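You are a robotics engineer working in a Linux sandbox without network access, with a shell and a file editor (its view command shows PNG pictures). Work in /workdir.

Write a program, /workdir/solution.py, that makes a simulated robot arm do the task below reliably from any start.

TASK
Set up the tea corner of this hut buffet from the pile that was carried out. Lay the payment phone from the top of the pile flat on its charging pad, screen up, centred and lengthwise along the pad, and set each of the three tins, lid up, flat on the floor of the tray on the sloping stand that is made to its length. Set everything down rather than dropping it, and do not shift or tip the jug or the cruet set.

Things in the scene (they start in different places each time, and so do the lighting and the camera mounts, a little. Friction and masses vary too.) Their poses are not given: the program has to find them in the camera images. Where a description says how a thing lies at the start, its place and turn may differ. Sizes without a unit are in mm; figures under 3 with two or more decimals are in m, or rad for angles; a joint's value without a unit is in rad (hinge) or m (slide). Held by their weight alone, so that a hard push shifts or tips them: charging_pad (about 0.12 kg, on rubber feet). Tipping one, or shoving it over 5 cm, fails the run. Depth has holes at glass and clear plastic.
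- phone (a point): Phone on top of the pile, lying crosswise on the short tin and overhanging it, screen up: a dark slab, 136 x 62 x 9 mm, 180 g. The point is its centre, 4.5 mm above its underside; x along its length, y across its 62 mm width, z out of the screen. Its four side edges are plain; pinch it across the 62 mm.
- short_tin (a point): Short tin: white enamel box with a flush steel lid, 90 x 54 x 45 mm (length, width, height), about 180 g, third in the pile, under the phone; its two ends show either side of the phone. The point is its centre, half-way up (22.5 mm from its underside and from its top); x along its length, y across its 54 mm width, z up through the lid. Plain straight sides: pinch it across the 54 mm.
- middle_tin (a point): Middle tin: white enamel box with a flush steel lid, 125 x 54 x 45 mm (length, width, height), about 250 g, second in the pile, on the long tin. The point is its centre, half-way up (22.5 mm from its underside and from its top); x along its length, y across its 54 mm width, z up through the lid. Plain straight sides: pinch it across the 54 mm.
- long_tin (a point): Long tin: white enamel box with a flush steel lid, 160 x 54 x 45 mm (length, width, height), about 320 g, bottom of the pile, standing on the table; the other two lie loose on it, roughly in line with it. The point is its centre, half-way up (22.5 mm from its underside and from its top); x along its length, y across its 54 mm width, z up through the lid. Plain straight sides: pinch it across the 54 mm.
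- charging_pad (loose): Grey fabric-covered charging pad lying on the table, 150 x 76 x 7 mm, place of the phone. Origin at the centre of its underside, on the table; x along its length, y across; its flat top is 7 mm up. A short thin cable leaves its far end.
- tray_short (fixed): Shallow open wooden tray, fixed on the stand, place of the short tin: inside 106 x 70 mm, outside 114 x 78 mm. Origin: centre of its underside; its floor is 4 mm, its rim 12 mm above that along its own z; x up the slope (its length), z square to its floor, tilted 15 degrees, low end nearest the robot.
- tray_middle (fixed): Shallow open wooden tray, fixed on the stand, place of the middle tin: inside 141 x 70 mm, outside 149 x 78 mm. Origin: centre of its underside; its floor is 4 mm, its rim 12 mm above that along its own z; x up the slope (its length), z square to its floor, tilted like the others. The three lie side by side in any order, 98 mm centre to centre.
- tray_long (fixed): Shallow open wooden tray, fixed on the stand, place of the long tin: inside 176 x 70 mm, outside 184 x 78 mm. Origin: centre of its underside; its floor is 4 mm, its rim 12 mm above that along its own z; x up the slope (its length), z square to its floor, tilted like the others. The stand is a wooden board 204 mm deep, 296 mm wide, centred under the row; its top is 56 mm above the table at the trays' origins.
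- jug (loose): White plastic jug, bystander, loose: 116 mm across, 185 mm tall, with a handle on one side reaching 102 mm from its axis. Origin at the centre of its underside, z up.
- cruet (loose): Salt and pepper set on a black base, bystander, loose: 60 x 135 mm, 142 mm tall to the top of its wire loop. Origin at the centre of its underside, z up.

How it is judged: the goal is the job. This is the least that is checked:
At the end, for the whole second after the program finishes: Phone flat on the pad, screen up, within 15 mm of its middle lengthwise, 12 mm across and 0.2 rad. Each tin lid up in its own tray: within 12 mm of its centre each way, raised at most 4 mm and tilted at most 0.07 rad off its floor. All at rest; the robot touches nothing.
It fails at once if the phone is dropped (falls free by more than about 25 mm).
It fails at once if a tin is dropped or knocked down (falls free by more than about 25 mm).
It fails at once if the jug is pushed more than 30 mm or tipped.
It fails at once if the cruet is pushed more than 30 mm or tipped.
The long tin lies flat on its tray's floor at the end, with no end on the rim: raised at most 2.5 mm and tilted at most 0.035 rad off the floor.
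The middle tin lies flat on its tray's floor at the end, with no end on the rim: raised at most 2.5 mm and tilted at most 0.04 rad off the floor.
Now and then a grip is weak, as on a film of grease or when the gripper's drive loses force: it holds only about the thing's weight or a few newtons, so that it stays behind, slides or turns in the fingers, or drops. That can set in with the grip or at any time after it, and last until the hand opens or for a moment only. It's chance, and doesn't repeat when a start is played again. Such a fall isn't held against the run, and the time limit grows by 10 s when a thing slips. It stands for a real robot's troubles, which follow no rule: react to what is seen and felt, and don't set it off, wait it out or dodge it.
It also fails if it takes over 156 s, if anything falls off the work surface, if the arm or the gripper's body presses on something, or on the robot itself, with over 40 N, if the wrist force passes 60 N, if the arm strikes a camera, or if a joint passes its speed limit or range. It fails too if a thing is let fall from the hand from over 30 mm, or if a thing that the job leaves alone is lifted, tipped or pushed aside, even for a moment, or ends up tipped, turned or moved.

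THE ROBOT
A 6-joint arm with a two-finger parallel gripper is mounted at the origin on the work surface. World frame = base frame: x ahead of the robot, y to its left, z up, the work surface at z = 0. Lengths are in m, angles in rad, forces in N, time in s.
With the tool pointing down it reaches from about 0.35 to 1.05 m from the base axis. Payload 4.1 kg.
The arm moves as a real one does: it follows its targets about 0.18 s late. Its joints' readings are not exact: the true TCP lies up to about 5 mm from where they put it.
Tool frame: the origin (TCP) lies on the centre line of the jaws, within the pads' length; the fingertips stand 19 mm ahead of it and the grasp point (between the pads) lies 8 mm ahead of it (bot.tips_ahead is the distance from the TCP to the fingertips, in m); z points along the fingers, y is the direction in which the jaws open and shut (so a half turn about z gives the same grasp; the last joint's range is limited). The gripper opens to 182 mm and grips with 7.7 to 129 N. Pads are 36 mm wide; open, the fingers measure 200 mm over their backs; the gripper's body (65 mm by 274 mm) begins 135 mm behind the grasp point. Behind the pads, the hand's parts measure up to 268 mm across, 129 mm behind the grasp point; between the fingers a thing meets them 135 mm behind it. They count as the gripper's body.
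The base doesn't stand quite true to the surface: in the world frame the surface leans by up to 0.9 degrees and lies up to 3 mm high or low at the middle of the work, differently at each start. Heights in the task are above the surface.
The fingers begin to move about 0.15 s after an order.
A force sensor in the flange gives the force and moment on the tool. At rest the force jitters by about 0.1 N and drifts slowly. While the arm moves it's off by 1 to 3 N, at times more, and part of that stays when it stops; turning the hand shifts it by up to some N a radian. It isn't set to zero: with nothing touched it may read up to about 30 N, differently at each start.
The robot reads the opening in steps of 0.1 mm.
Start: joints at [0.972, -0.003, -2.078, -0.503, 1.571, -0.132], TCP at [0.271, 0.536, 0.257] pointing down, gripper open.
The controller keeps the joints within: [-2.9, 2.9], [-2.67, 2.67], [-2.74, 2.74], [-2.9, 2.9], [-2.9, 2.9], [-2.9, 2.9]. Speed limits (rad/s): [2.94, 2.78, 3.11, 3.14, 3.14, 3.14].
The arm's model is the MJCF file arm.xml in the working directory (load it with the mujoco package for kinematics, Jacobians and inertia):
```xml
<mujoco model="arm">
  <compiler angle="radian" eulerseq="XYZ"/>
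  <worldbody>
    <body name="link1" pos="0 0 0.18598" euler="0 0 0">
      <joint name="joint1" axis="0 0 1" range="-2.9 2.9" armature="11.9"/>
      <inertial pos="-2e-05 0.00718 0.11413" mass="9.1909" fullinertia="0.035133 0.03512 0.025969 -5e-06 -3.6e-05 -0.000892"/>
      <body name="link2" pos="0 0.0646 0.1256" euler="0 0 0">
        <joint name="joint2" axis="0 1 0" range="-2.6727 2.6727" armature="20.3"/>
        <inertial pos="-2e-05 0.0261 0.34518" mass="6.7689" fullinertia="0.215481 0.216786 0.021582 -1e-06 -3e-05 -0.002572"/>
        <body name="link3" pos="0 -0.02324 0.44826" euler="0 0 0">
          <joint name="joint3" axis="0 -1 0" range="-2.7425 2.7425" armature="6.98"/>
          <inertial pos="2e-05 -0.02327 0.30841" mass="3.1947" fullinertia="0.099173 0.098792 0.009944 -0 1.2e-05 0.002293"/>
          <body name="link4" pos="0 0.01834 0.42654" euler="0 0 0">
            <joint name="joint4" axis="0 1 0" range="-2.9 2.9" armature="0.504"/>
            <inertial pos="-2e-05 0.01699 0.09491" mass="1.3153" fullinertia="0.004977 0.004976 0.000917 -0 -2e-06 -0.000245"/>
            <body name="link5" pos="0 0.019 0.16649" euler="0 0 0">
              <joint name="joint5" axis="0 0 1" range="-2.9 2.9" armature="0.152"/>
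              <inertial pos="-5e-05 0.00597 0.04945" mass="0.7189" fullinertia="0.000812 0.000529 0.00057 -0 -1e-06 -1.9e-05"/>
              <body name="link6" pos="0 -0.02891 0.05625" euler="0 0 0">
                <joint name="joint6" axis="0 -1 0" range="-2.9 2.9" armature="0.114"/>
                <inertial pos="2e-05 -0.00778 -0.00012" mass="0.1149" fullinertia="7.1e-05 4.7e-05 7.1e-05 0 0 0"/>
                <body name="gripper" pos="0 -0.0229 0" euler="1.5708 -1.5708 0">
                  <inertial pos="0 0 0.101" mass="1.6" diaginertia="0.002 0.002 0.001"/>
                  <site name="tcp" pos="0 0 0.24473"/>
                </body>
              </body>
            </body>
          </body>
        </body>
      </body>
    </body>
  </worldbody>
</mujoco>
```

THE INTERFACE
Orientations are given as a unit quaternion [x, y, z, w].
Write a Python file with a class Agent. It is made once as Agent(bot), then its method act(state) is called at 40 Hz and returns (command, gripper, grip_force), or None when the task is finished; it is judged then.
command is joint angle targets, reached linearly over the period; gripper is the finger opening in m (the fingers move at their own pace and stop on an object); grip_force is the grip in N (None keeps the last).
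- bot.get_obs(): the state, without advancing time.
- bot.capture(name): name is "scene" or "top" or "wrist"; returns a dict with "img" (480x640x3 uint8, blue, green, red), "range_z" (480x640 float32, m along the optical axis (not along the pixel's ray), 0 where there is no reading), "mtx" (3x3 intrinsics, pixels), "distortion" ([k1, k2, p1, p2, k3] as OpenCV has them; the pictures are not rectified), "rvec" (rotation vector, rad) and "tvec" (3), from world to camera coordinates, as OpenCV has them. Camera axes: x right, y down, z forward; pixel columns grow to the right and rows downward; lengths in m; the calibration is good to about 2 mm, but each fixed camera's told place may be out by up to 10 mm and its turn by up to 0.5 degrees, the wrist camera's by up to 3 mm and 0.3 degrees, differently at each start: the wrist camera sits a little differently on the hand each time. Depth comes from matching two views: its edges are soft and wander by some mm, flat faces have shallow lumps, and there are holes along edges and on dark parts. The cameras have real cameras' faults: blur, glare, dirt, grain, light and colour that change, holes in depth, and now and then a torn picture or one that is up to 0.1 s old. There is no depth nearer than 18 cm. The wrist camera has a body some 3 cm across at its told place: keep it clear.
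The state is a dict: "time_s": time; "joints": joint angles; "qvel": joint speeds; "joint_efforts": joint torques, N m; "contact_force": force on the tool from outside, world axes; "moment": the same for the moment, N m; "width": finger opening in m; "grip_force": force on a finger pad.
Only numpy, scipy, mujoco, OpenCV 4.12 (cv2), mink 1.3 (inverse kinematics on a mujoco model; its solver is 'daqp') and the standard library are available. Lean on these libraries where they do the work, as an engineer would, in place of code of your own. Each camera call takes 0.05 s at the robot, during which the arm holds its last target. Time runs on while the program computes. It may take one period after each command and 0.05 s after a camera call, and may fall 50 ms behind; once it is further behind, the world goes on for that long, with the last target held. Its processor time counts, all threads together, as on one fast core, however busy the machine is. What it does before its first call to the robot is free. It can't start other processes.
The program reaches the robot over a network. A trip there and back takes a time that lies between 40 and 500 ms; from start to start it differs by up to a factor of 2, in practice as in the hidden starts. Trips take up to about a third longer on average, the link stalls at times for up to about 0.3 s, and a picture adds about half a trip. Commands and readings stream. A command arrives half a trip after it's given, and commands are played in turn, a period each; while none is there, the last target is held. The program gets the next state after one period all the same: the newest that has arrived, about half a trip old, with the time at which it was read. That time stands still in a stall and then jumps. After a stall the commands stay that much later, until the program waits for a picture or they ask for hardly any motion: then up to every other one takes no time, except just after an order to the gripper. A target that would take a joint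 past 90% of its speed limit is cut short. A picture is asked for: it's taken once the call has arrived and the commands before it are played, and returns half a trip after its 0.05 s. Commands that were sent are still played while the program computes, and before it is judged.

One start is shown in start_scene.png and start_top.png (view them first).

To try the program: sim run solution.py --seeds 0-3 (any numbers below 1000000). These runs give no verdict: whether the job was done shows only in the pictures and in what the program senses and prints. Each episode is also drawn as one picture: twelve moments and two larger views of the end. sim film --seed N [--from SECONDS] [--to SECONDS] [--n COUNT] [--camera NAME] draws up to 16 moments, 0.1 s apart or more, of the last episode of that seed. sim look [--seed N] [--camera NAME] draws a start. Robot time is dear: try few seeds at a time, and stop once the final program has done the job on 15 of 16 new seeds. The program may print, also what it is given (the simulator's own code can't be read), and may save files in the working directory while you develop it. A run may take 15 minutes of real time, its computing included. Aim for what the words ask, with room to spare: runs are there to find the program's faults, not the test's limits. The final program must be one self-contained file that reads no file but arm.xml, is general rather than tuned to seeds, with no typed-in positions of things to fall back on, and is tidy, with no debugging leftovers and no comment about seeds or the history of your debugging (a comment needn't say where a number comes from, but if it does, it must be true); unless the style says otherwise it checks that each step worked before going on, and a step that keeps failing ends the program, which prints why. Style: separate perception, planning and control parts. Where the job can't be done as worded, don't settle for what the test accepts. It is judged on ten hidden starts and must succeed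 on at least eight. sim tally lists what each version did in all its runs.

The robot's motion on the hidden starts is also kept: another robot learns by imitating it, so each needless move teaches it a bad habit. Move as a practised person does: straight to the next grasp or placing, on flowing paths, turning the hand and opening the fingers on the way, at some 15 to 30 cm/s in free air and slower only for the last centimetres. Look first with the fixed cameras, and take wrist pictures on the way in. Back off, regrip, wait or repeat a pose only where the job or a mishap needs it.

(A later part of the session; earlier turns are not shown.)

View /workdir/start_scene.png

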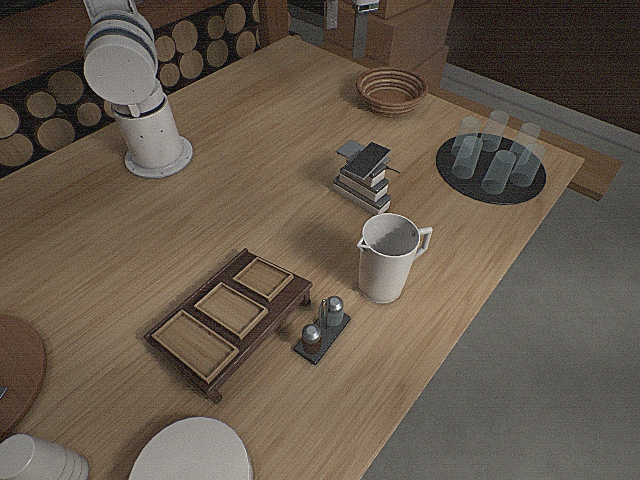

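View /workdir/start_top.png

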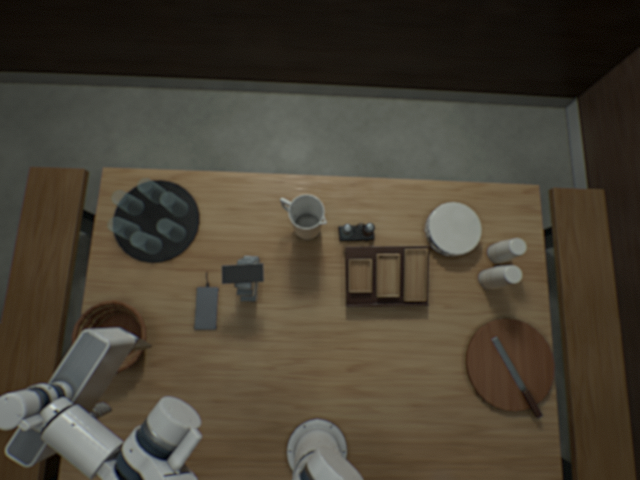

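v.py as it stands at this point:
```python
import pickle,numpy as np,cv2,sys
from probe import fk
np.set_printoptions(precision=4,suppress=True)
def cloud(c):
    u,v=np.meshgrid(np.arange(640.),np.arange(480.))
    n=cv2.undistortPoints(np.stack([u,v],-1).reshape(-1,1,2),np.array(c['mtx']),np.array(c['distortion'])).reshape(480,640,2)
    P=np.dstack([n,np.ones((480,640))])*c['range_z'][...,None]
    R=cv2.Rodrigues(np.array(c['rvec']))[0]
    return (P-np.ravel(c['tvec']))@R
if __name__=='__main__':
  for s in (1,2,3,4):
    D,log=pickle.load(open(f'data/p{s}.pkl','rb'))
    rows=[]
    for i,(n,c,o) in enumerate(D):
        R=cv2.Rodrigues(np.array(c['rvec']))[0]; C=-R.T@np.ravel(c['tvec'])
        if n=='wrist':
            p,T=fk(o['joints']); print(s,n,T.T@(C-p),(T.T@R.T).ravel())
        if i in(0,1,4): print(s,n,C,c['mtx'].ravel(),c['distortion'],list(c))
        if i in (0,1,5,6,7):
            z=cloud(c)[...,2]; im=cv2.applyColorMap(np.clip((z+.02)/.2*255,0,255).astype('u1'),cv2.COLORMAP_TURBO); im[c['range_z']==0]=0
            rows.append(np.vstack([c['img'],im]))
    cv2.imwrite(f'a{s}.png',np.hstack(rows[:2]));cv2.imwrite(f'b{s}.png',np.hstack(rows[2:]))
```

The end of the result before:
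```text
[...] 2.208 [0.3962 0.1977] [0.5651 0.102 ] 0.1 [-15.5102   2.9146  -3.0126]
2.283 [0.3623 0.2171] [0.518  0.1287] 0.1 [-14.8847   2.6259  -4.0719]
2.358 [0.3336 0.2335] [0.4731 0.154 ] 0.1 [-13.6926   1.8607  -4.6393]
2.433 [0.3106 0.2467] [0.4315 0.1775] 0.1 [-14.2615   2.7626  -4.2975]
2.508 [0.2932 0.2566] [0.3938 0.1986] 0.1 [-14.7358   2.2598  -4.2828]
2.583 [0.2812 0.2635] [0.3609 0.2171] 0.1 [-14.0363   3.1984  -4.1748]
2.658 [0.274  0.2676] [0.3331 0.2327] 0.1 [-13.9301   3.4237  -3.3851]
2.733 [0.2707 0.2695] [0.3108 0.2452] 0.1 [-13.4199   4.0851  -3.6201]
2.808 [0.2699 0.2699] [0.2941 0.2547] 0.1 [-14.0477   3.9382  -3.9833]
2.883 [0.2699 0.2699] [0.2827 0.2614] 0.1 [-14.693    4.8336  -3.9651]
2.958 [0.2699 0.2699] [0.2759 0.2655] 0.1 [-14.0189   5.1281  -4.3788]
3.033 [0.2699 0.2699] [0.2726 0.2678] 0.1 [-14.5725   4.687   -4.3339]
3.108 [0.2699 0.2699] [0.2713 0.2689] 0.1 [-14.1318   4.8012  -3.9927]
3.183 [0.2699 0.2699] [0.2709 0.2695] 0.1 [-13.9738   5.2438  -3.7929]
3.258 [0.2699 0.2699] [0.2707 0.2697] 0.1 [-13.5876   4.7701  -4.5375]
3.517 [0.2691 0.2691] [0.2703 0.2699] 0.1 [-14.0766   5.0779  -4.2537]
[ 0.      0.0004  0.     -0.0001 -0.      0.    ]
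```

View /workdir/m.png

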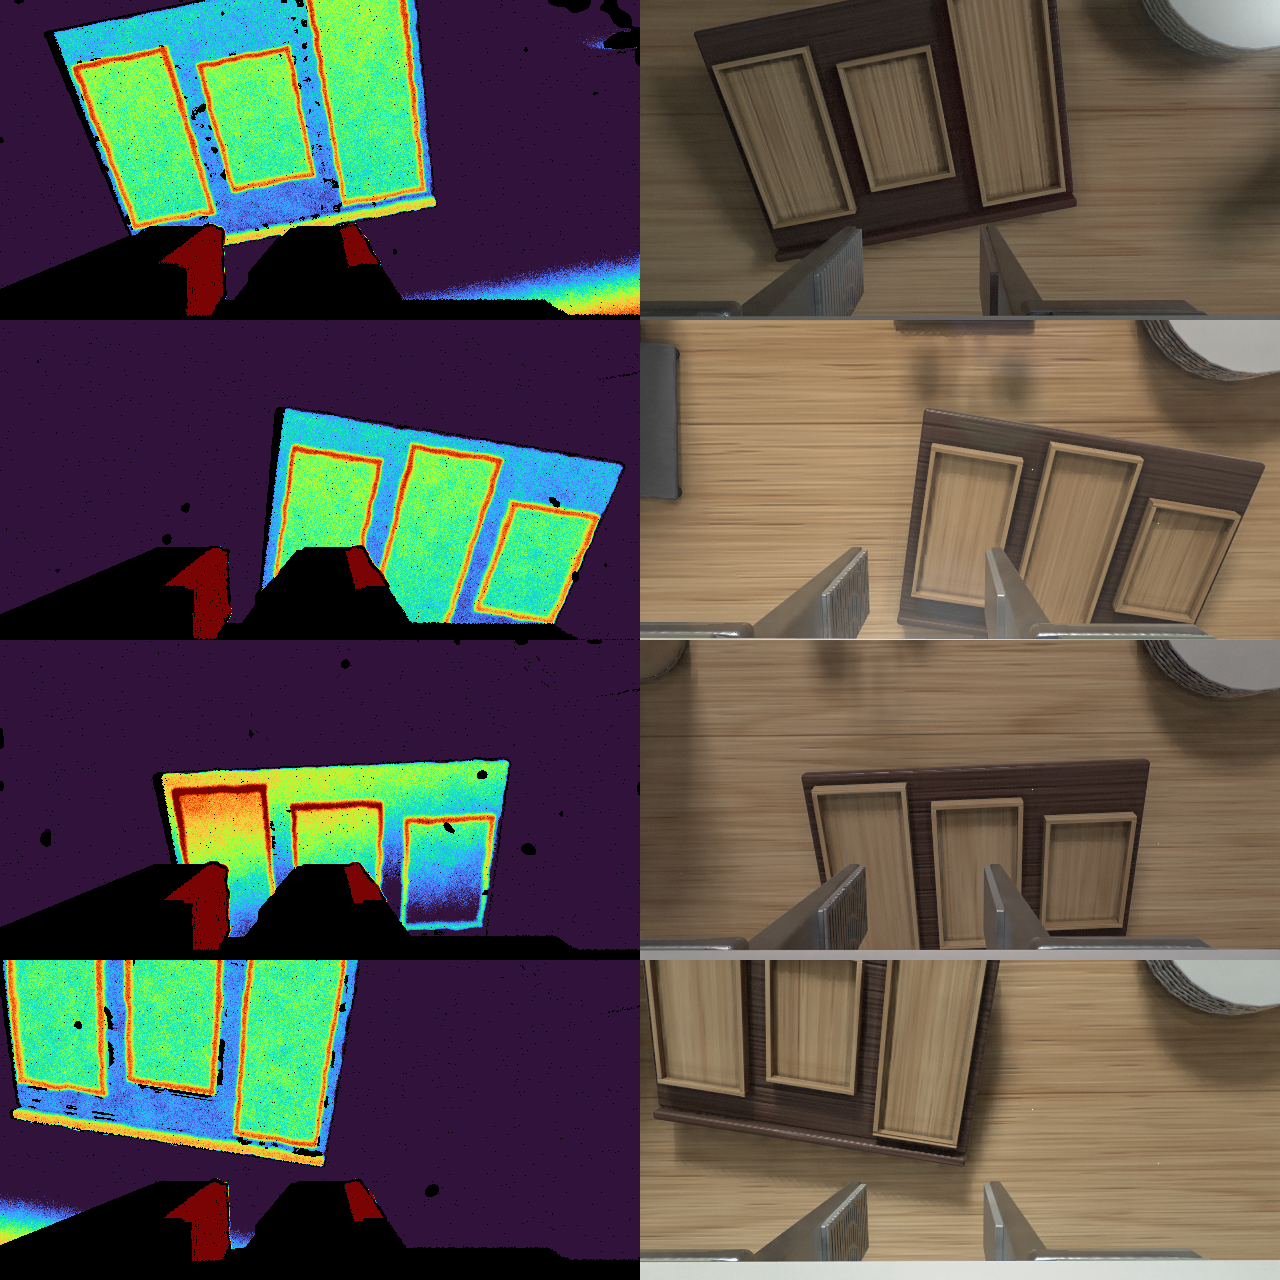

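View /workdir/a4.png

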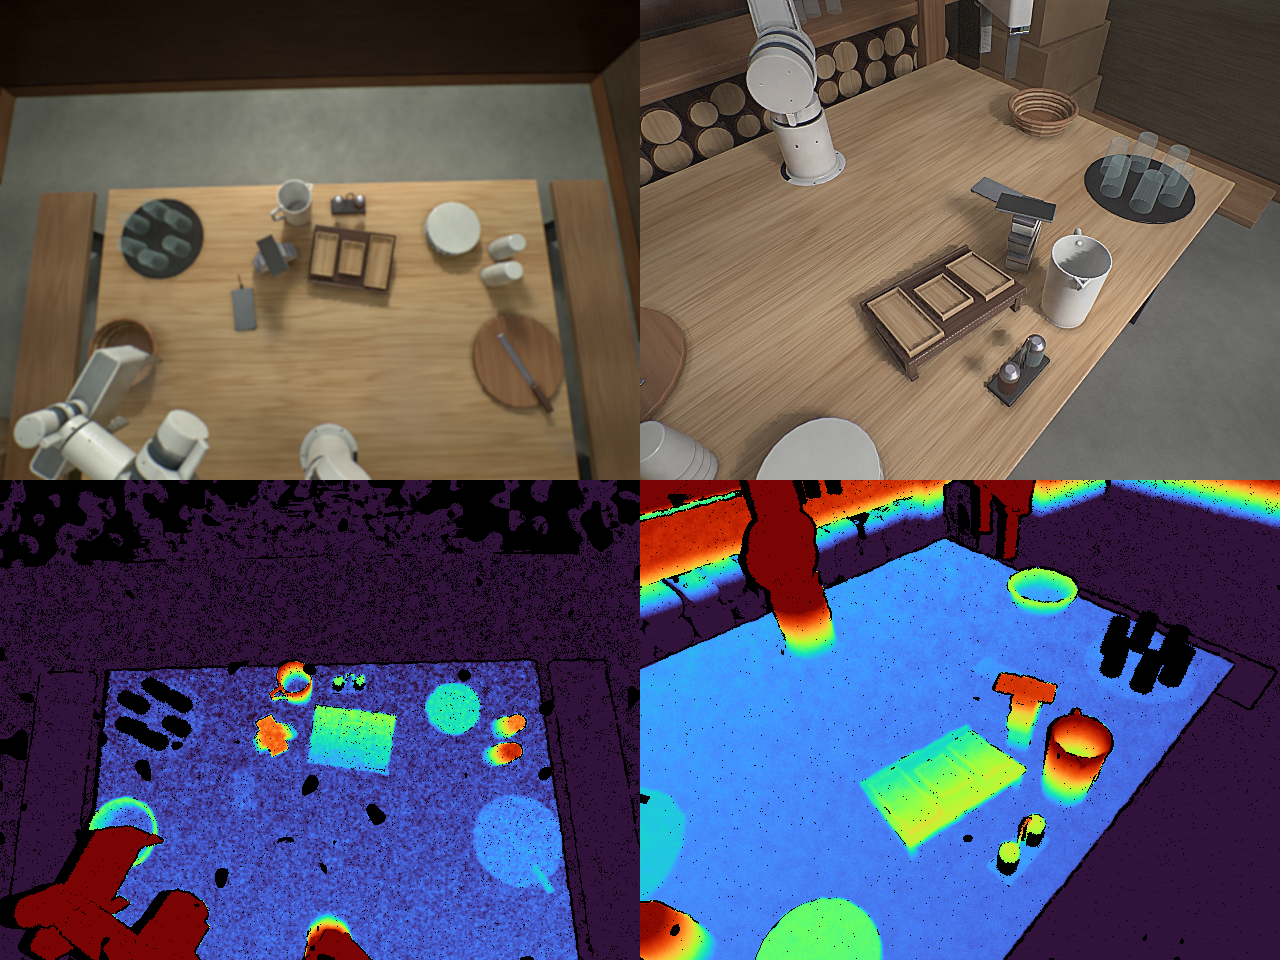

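```bash
cd /workdir; cat > probe2.py <<'E'
import pickle,numpy as np,glob
class Agent:
    def __init__(s,bot): s.bot=bot
    def act(s,st):
        D=[(n,s.bot.capture(n),st) for n in ('top','scene')]
        k=int(abs(st["contact_force"][0])*1e4); print(k)
        pickle.dump((D,[]),open(f'data/s_{k}.pkl','wb'))
E
sim run probe2.py --seeds 5-16 | grep -E "^seed .*ran|^    [0-9]" | paste - - | while read a s b c d k; do mv data/s_$k.pkl data/p${s%:}.pkl; done; ls data
python -c "
import cv2,numpy as np,pickle
a=[cv2.resize(pickle.load(open(f'data/p{i}.pkl','rb'))[0][0][1]['img'][150:400,130:500],None,fx=1.3,fy=1.3) for i in range(1,17)]
cv2.imwrite('m.png',np.vstack([np.hstack(a[i:i+4]) for i in range(0,16,4)]))"
```

View /workdir/m.png

```text
p1.pkl
p10.pkl
p11.pkl
p12.pkl
p13.pkl
p14.pkl
p15.pkl
p16.pkl
p2.pkl
p3.pkl
p4.pkl
p5.pkl
p6.pkl
p7.pkl
p8.pkl
p9.pkl
```

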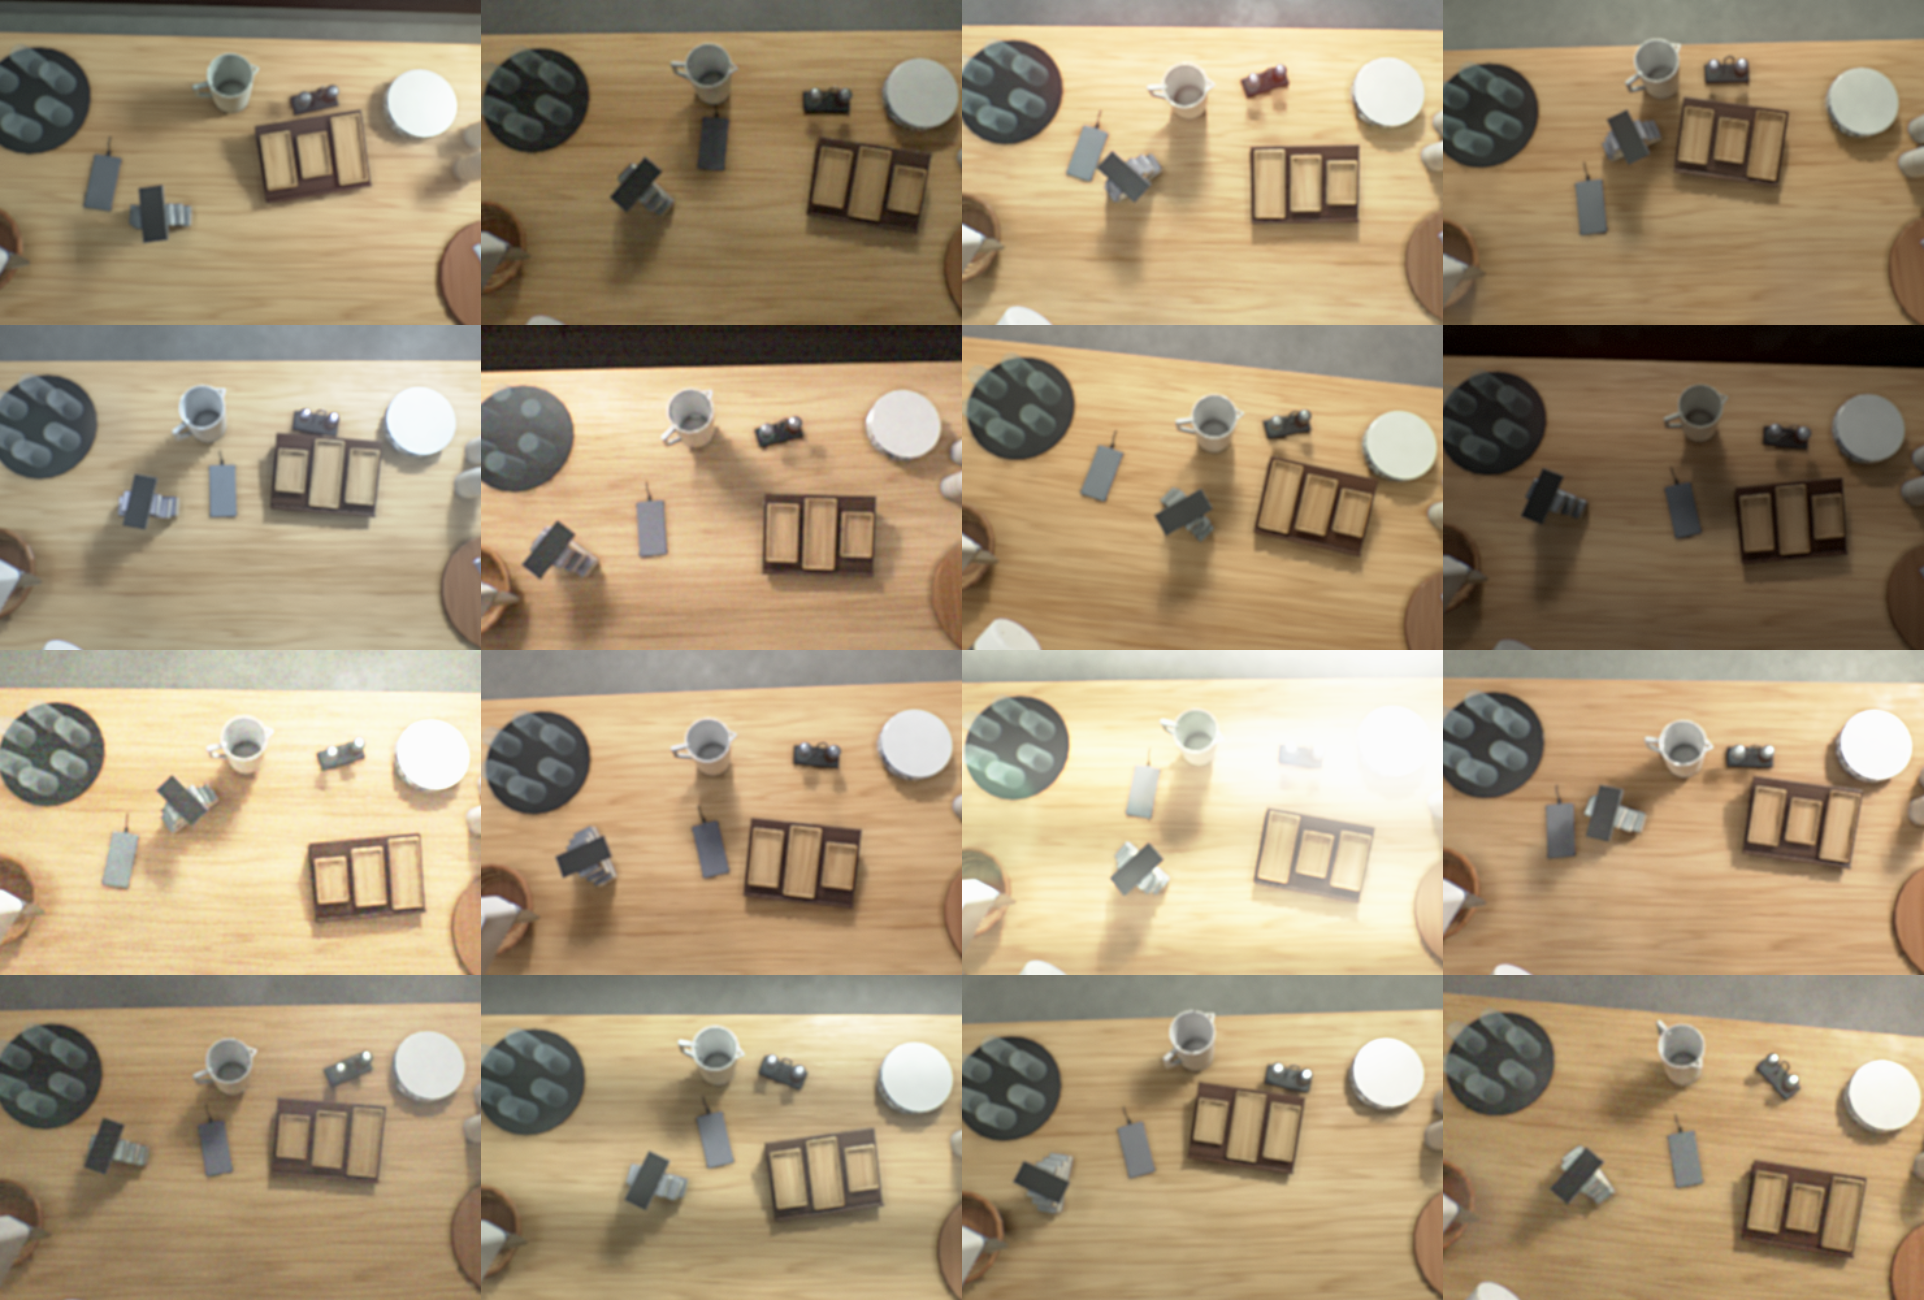

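```bash
cd /workdir; cat > v3.py <<'E'
from v import *
rows=[]
for s in (8,9,11):
    D,_=pickle.load(open(f'data/p{s}.pkl','rb')); r=[]
    for n,c,o in D[:2]:
        z=cloud(c)[...,2]; im=cv2.applyColorMap(np.clip((z+.02)/.2*255,0,255).astype('u1'),cv2.COLORMAP_TURBO); im[c['range_z']==0]=0
        r+=[c['img'][60:420,80:560],im[60:420,80:560]]
    rows.append(np.hstack(r))
cv2.imwrite('m.png',np.vstack(rows))
a=[pickle.load(open(f'data/p{i}.pkl','rb'))[0][1][1]['img'][60:420,80:560] for i in range(1,17)]
cv2.imwrite('m2.png',np.vstack([np.hstack(a[i:i+4]) for i in range(0,16,4)]))
E
python v3.py
```

View /workdir/m.png

View /workdir/m2.png

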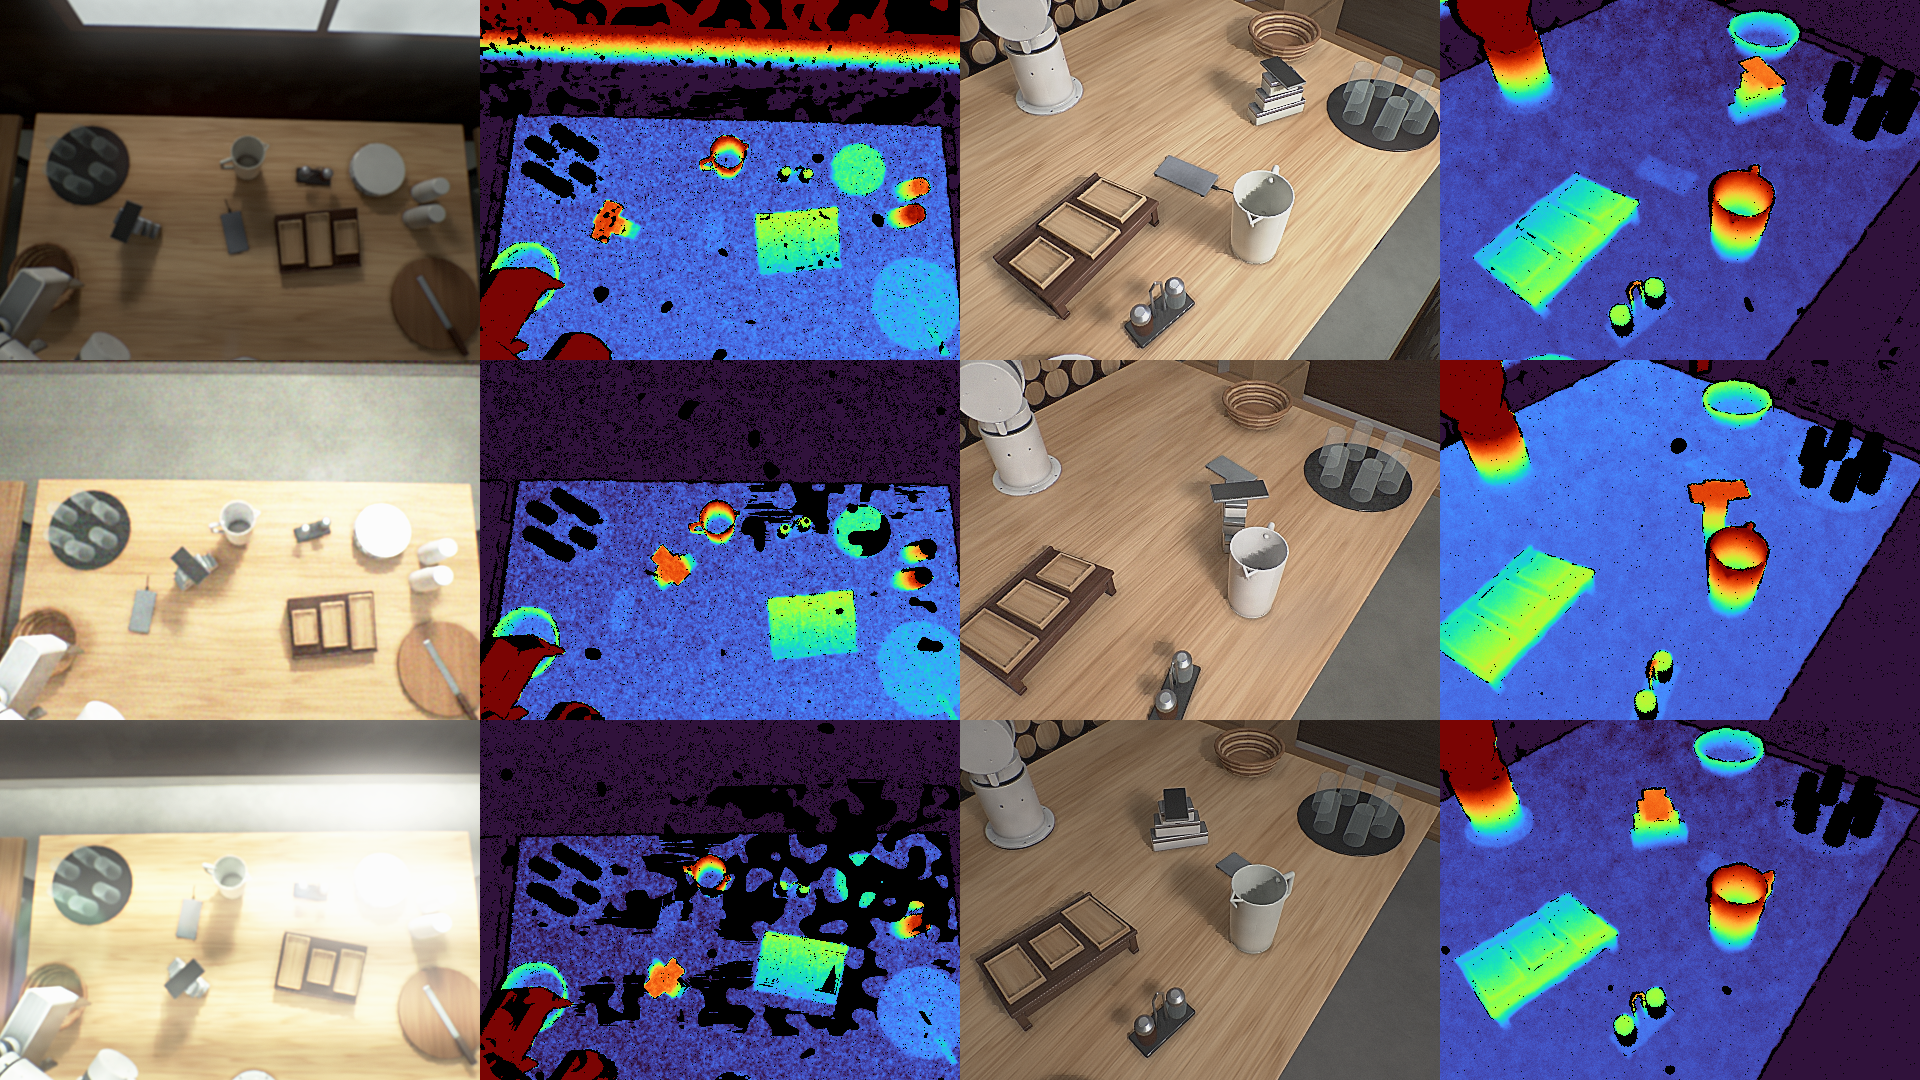

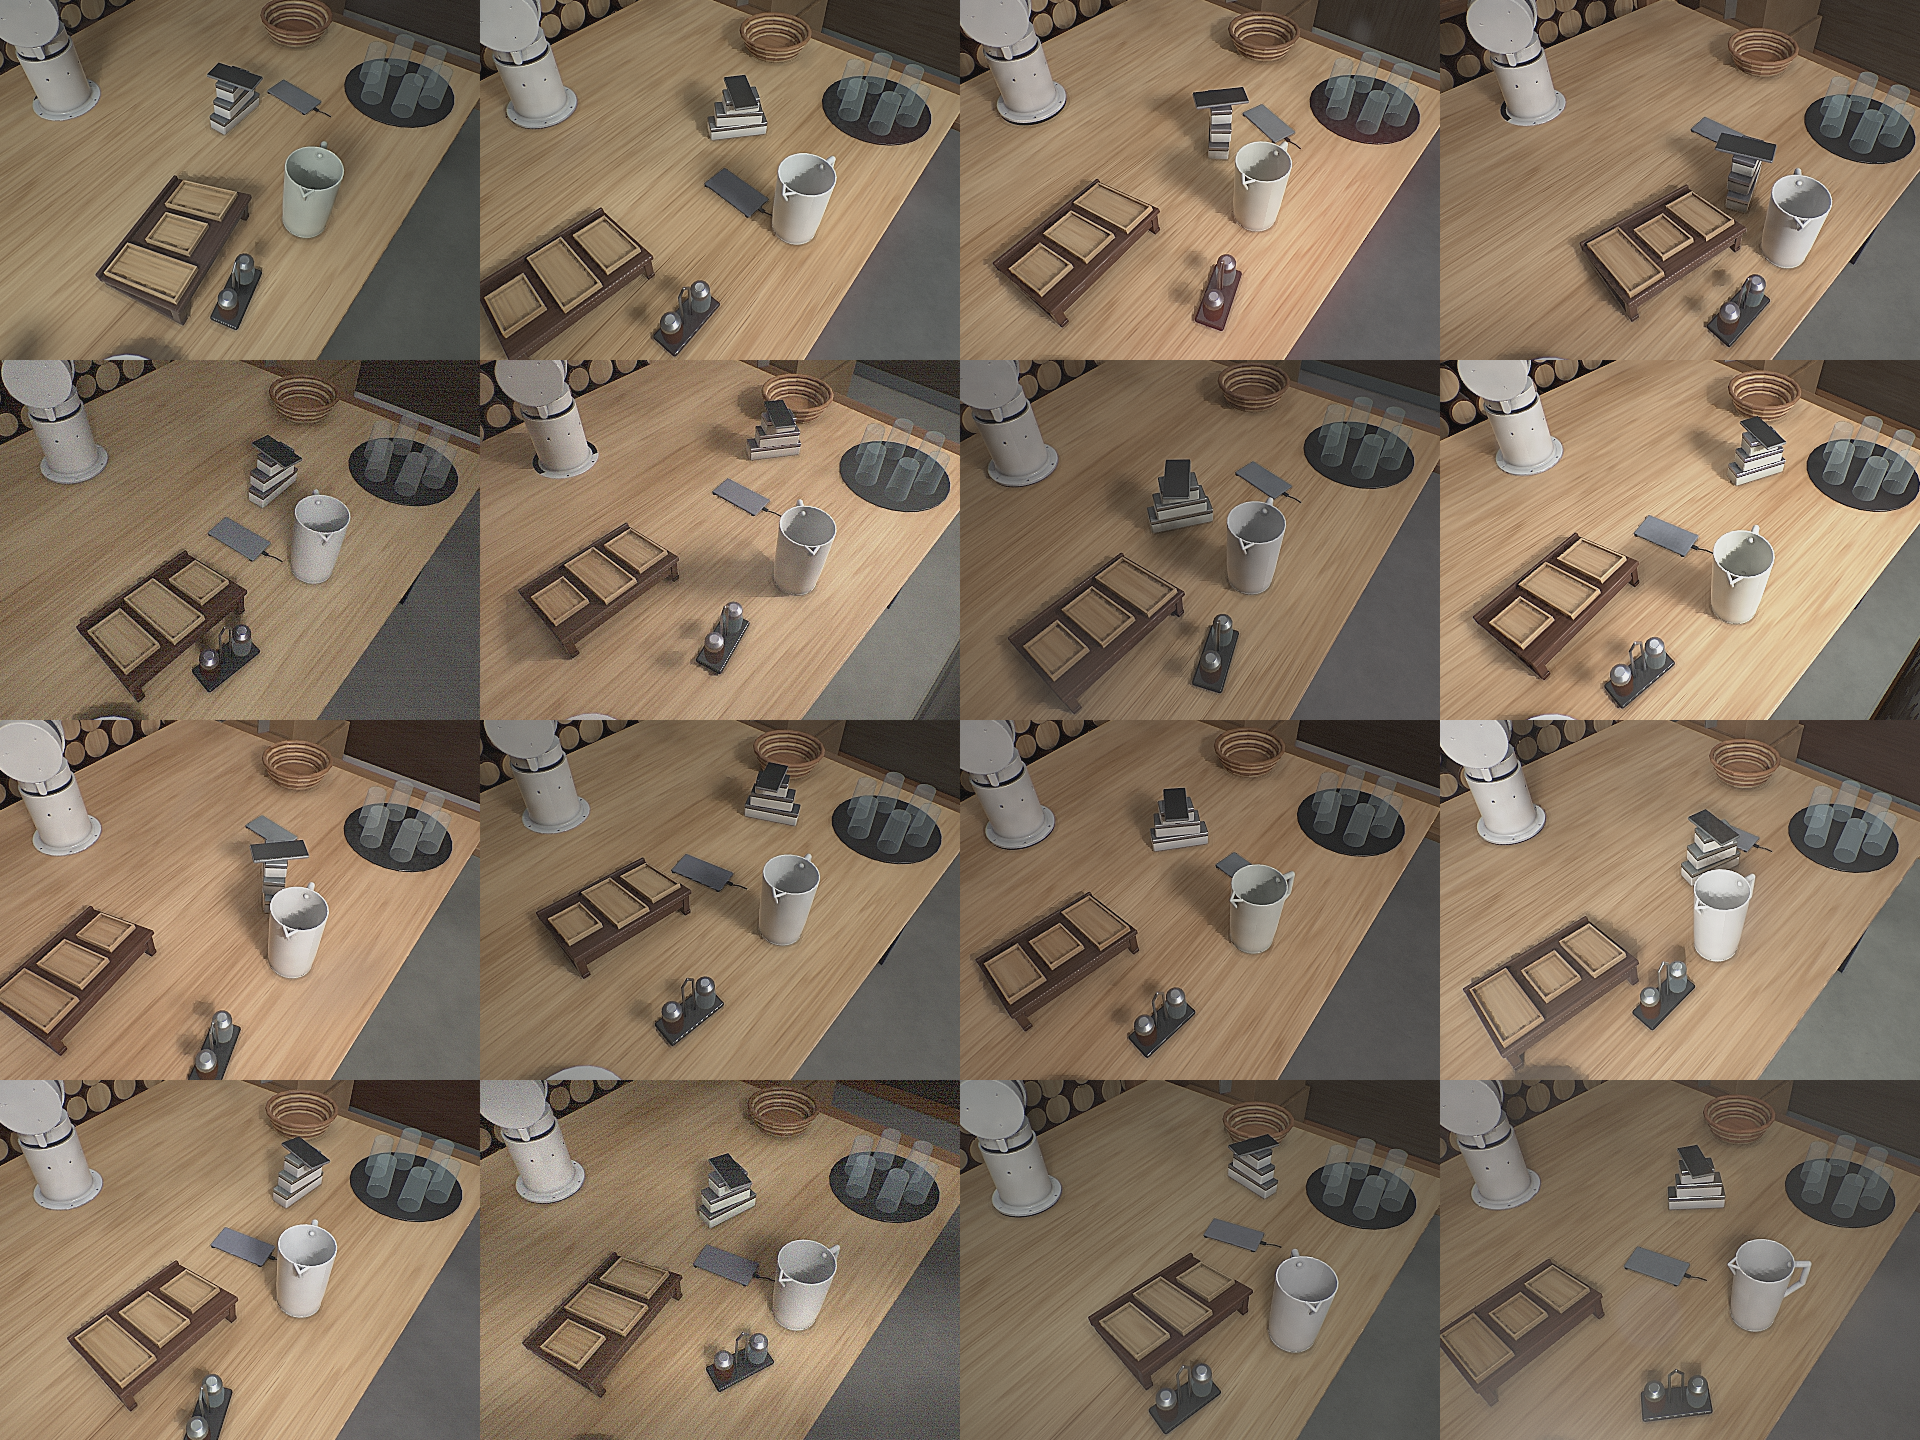

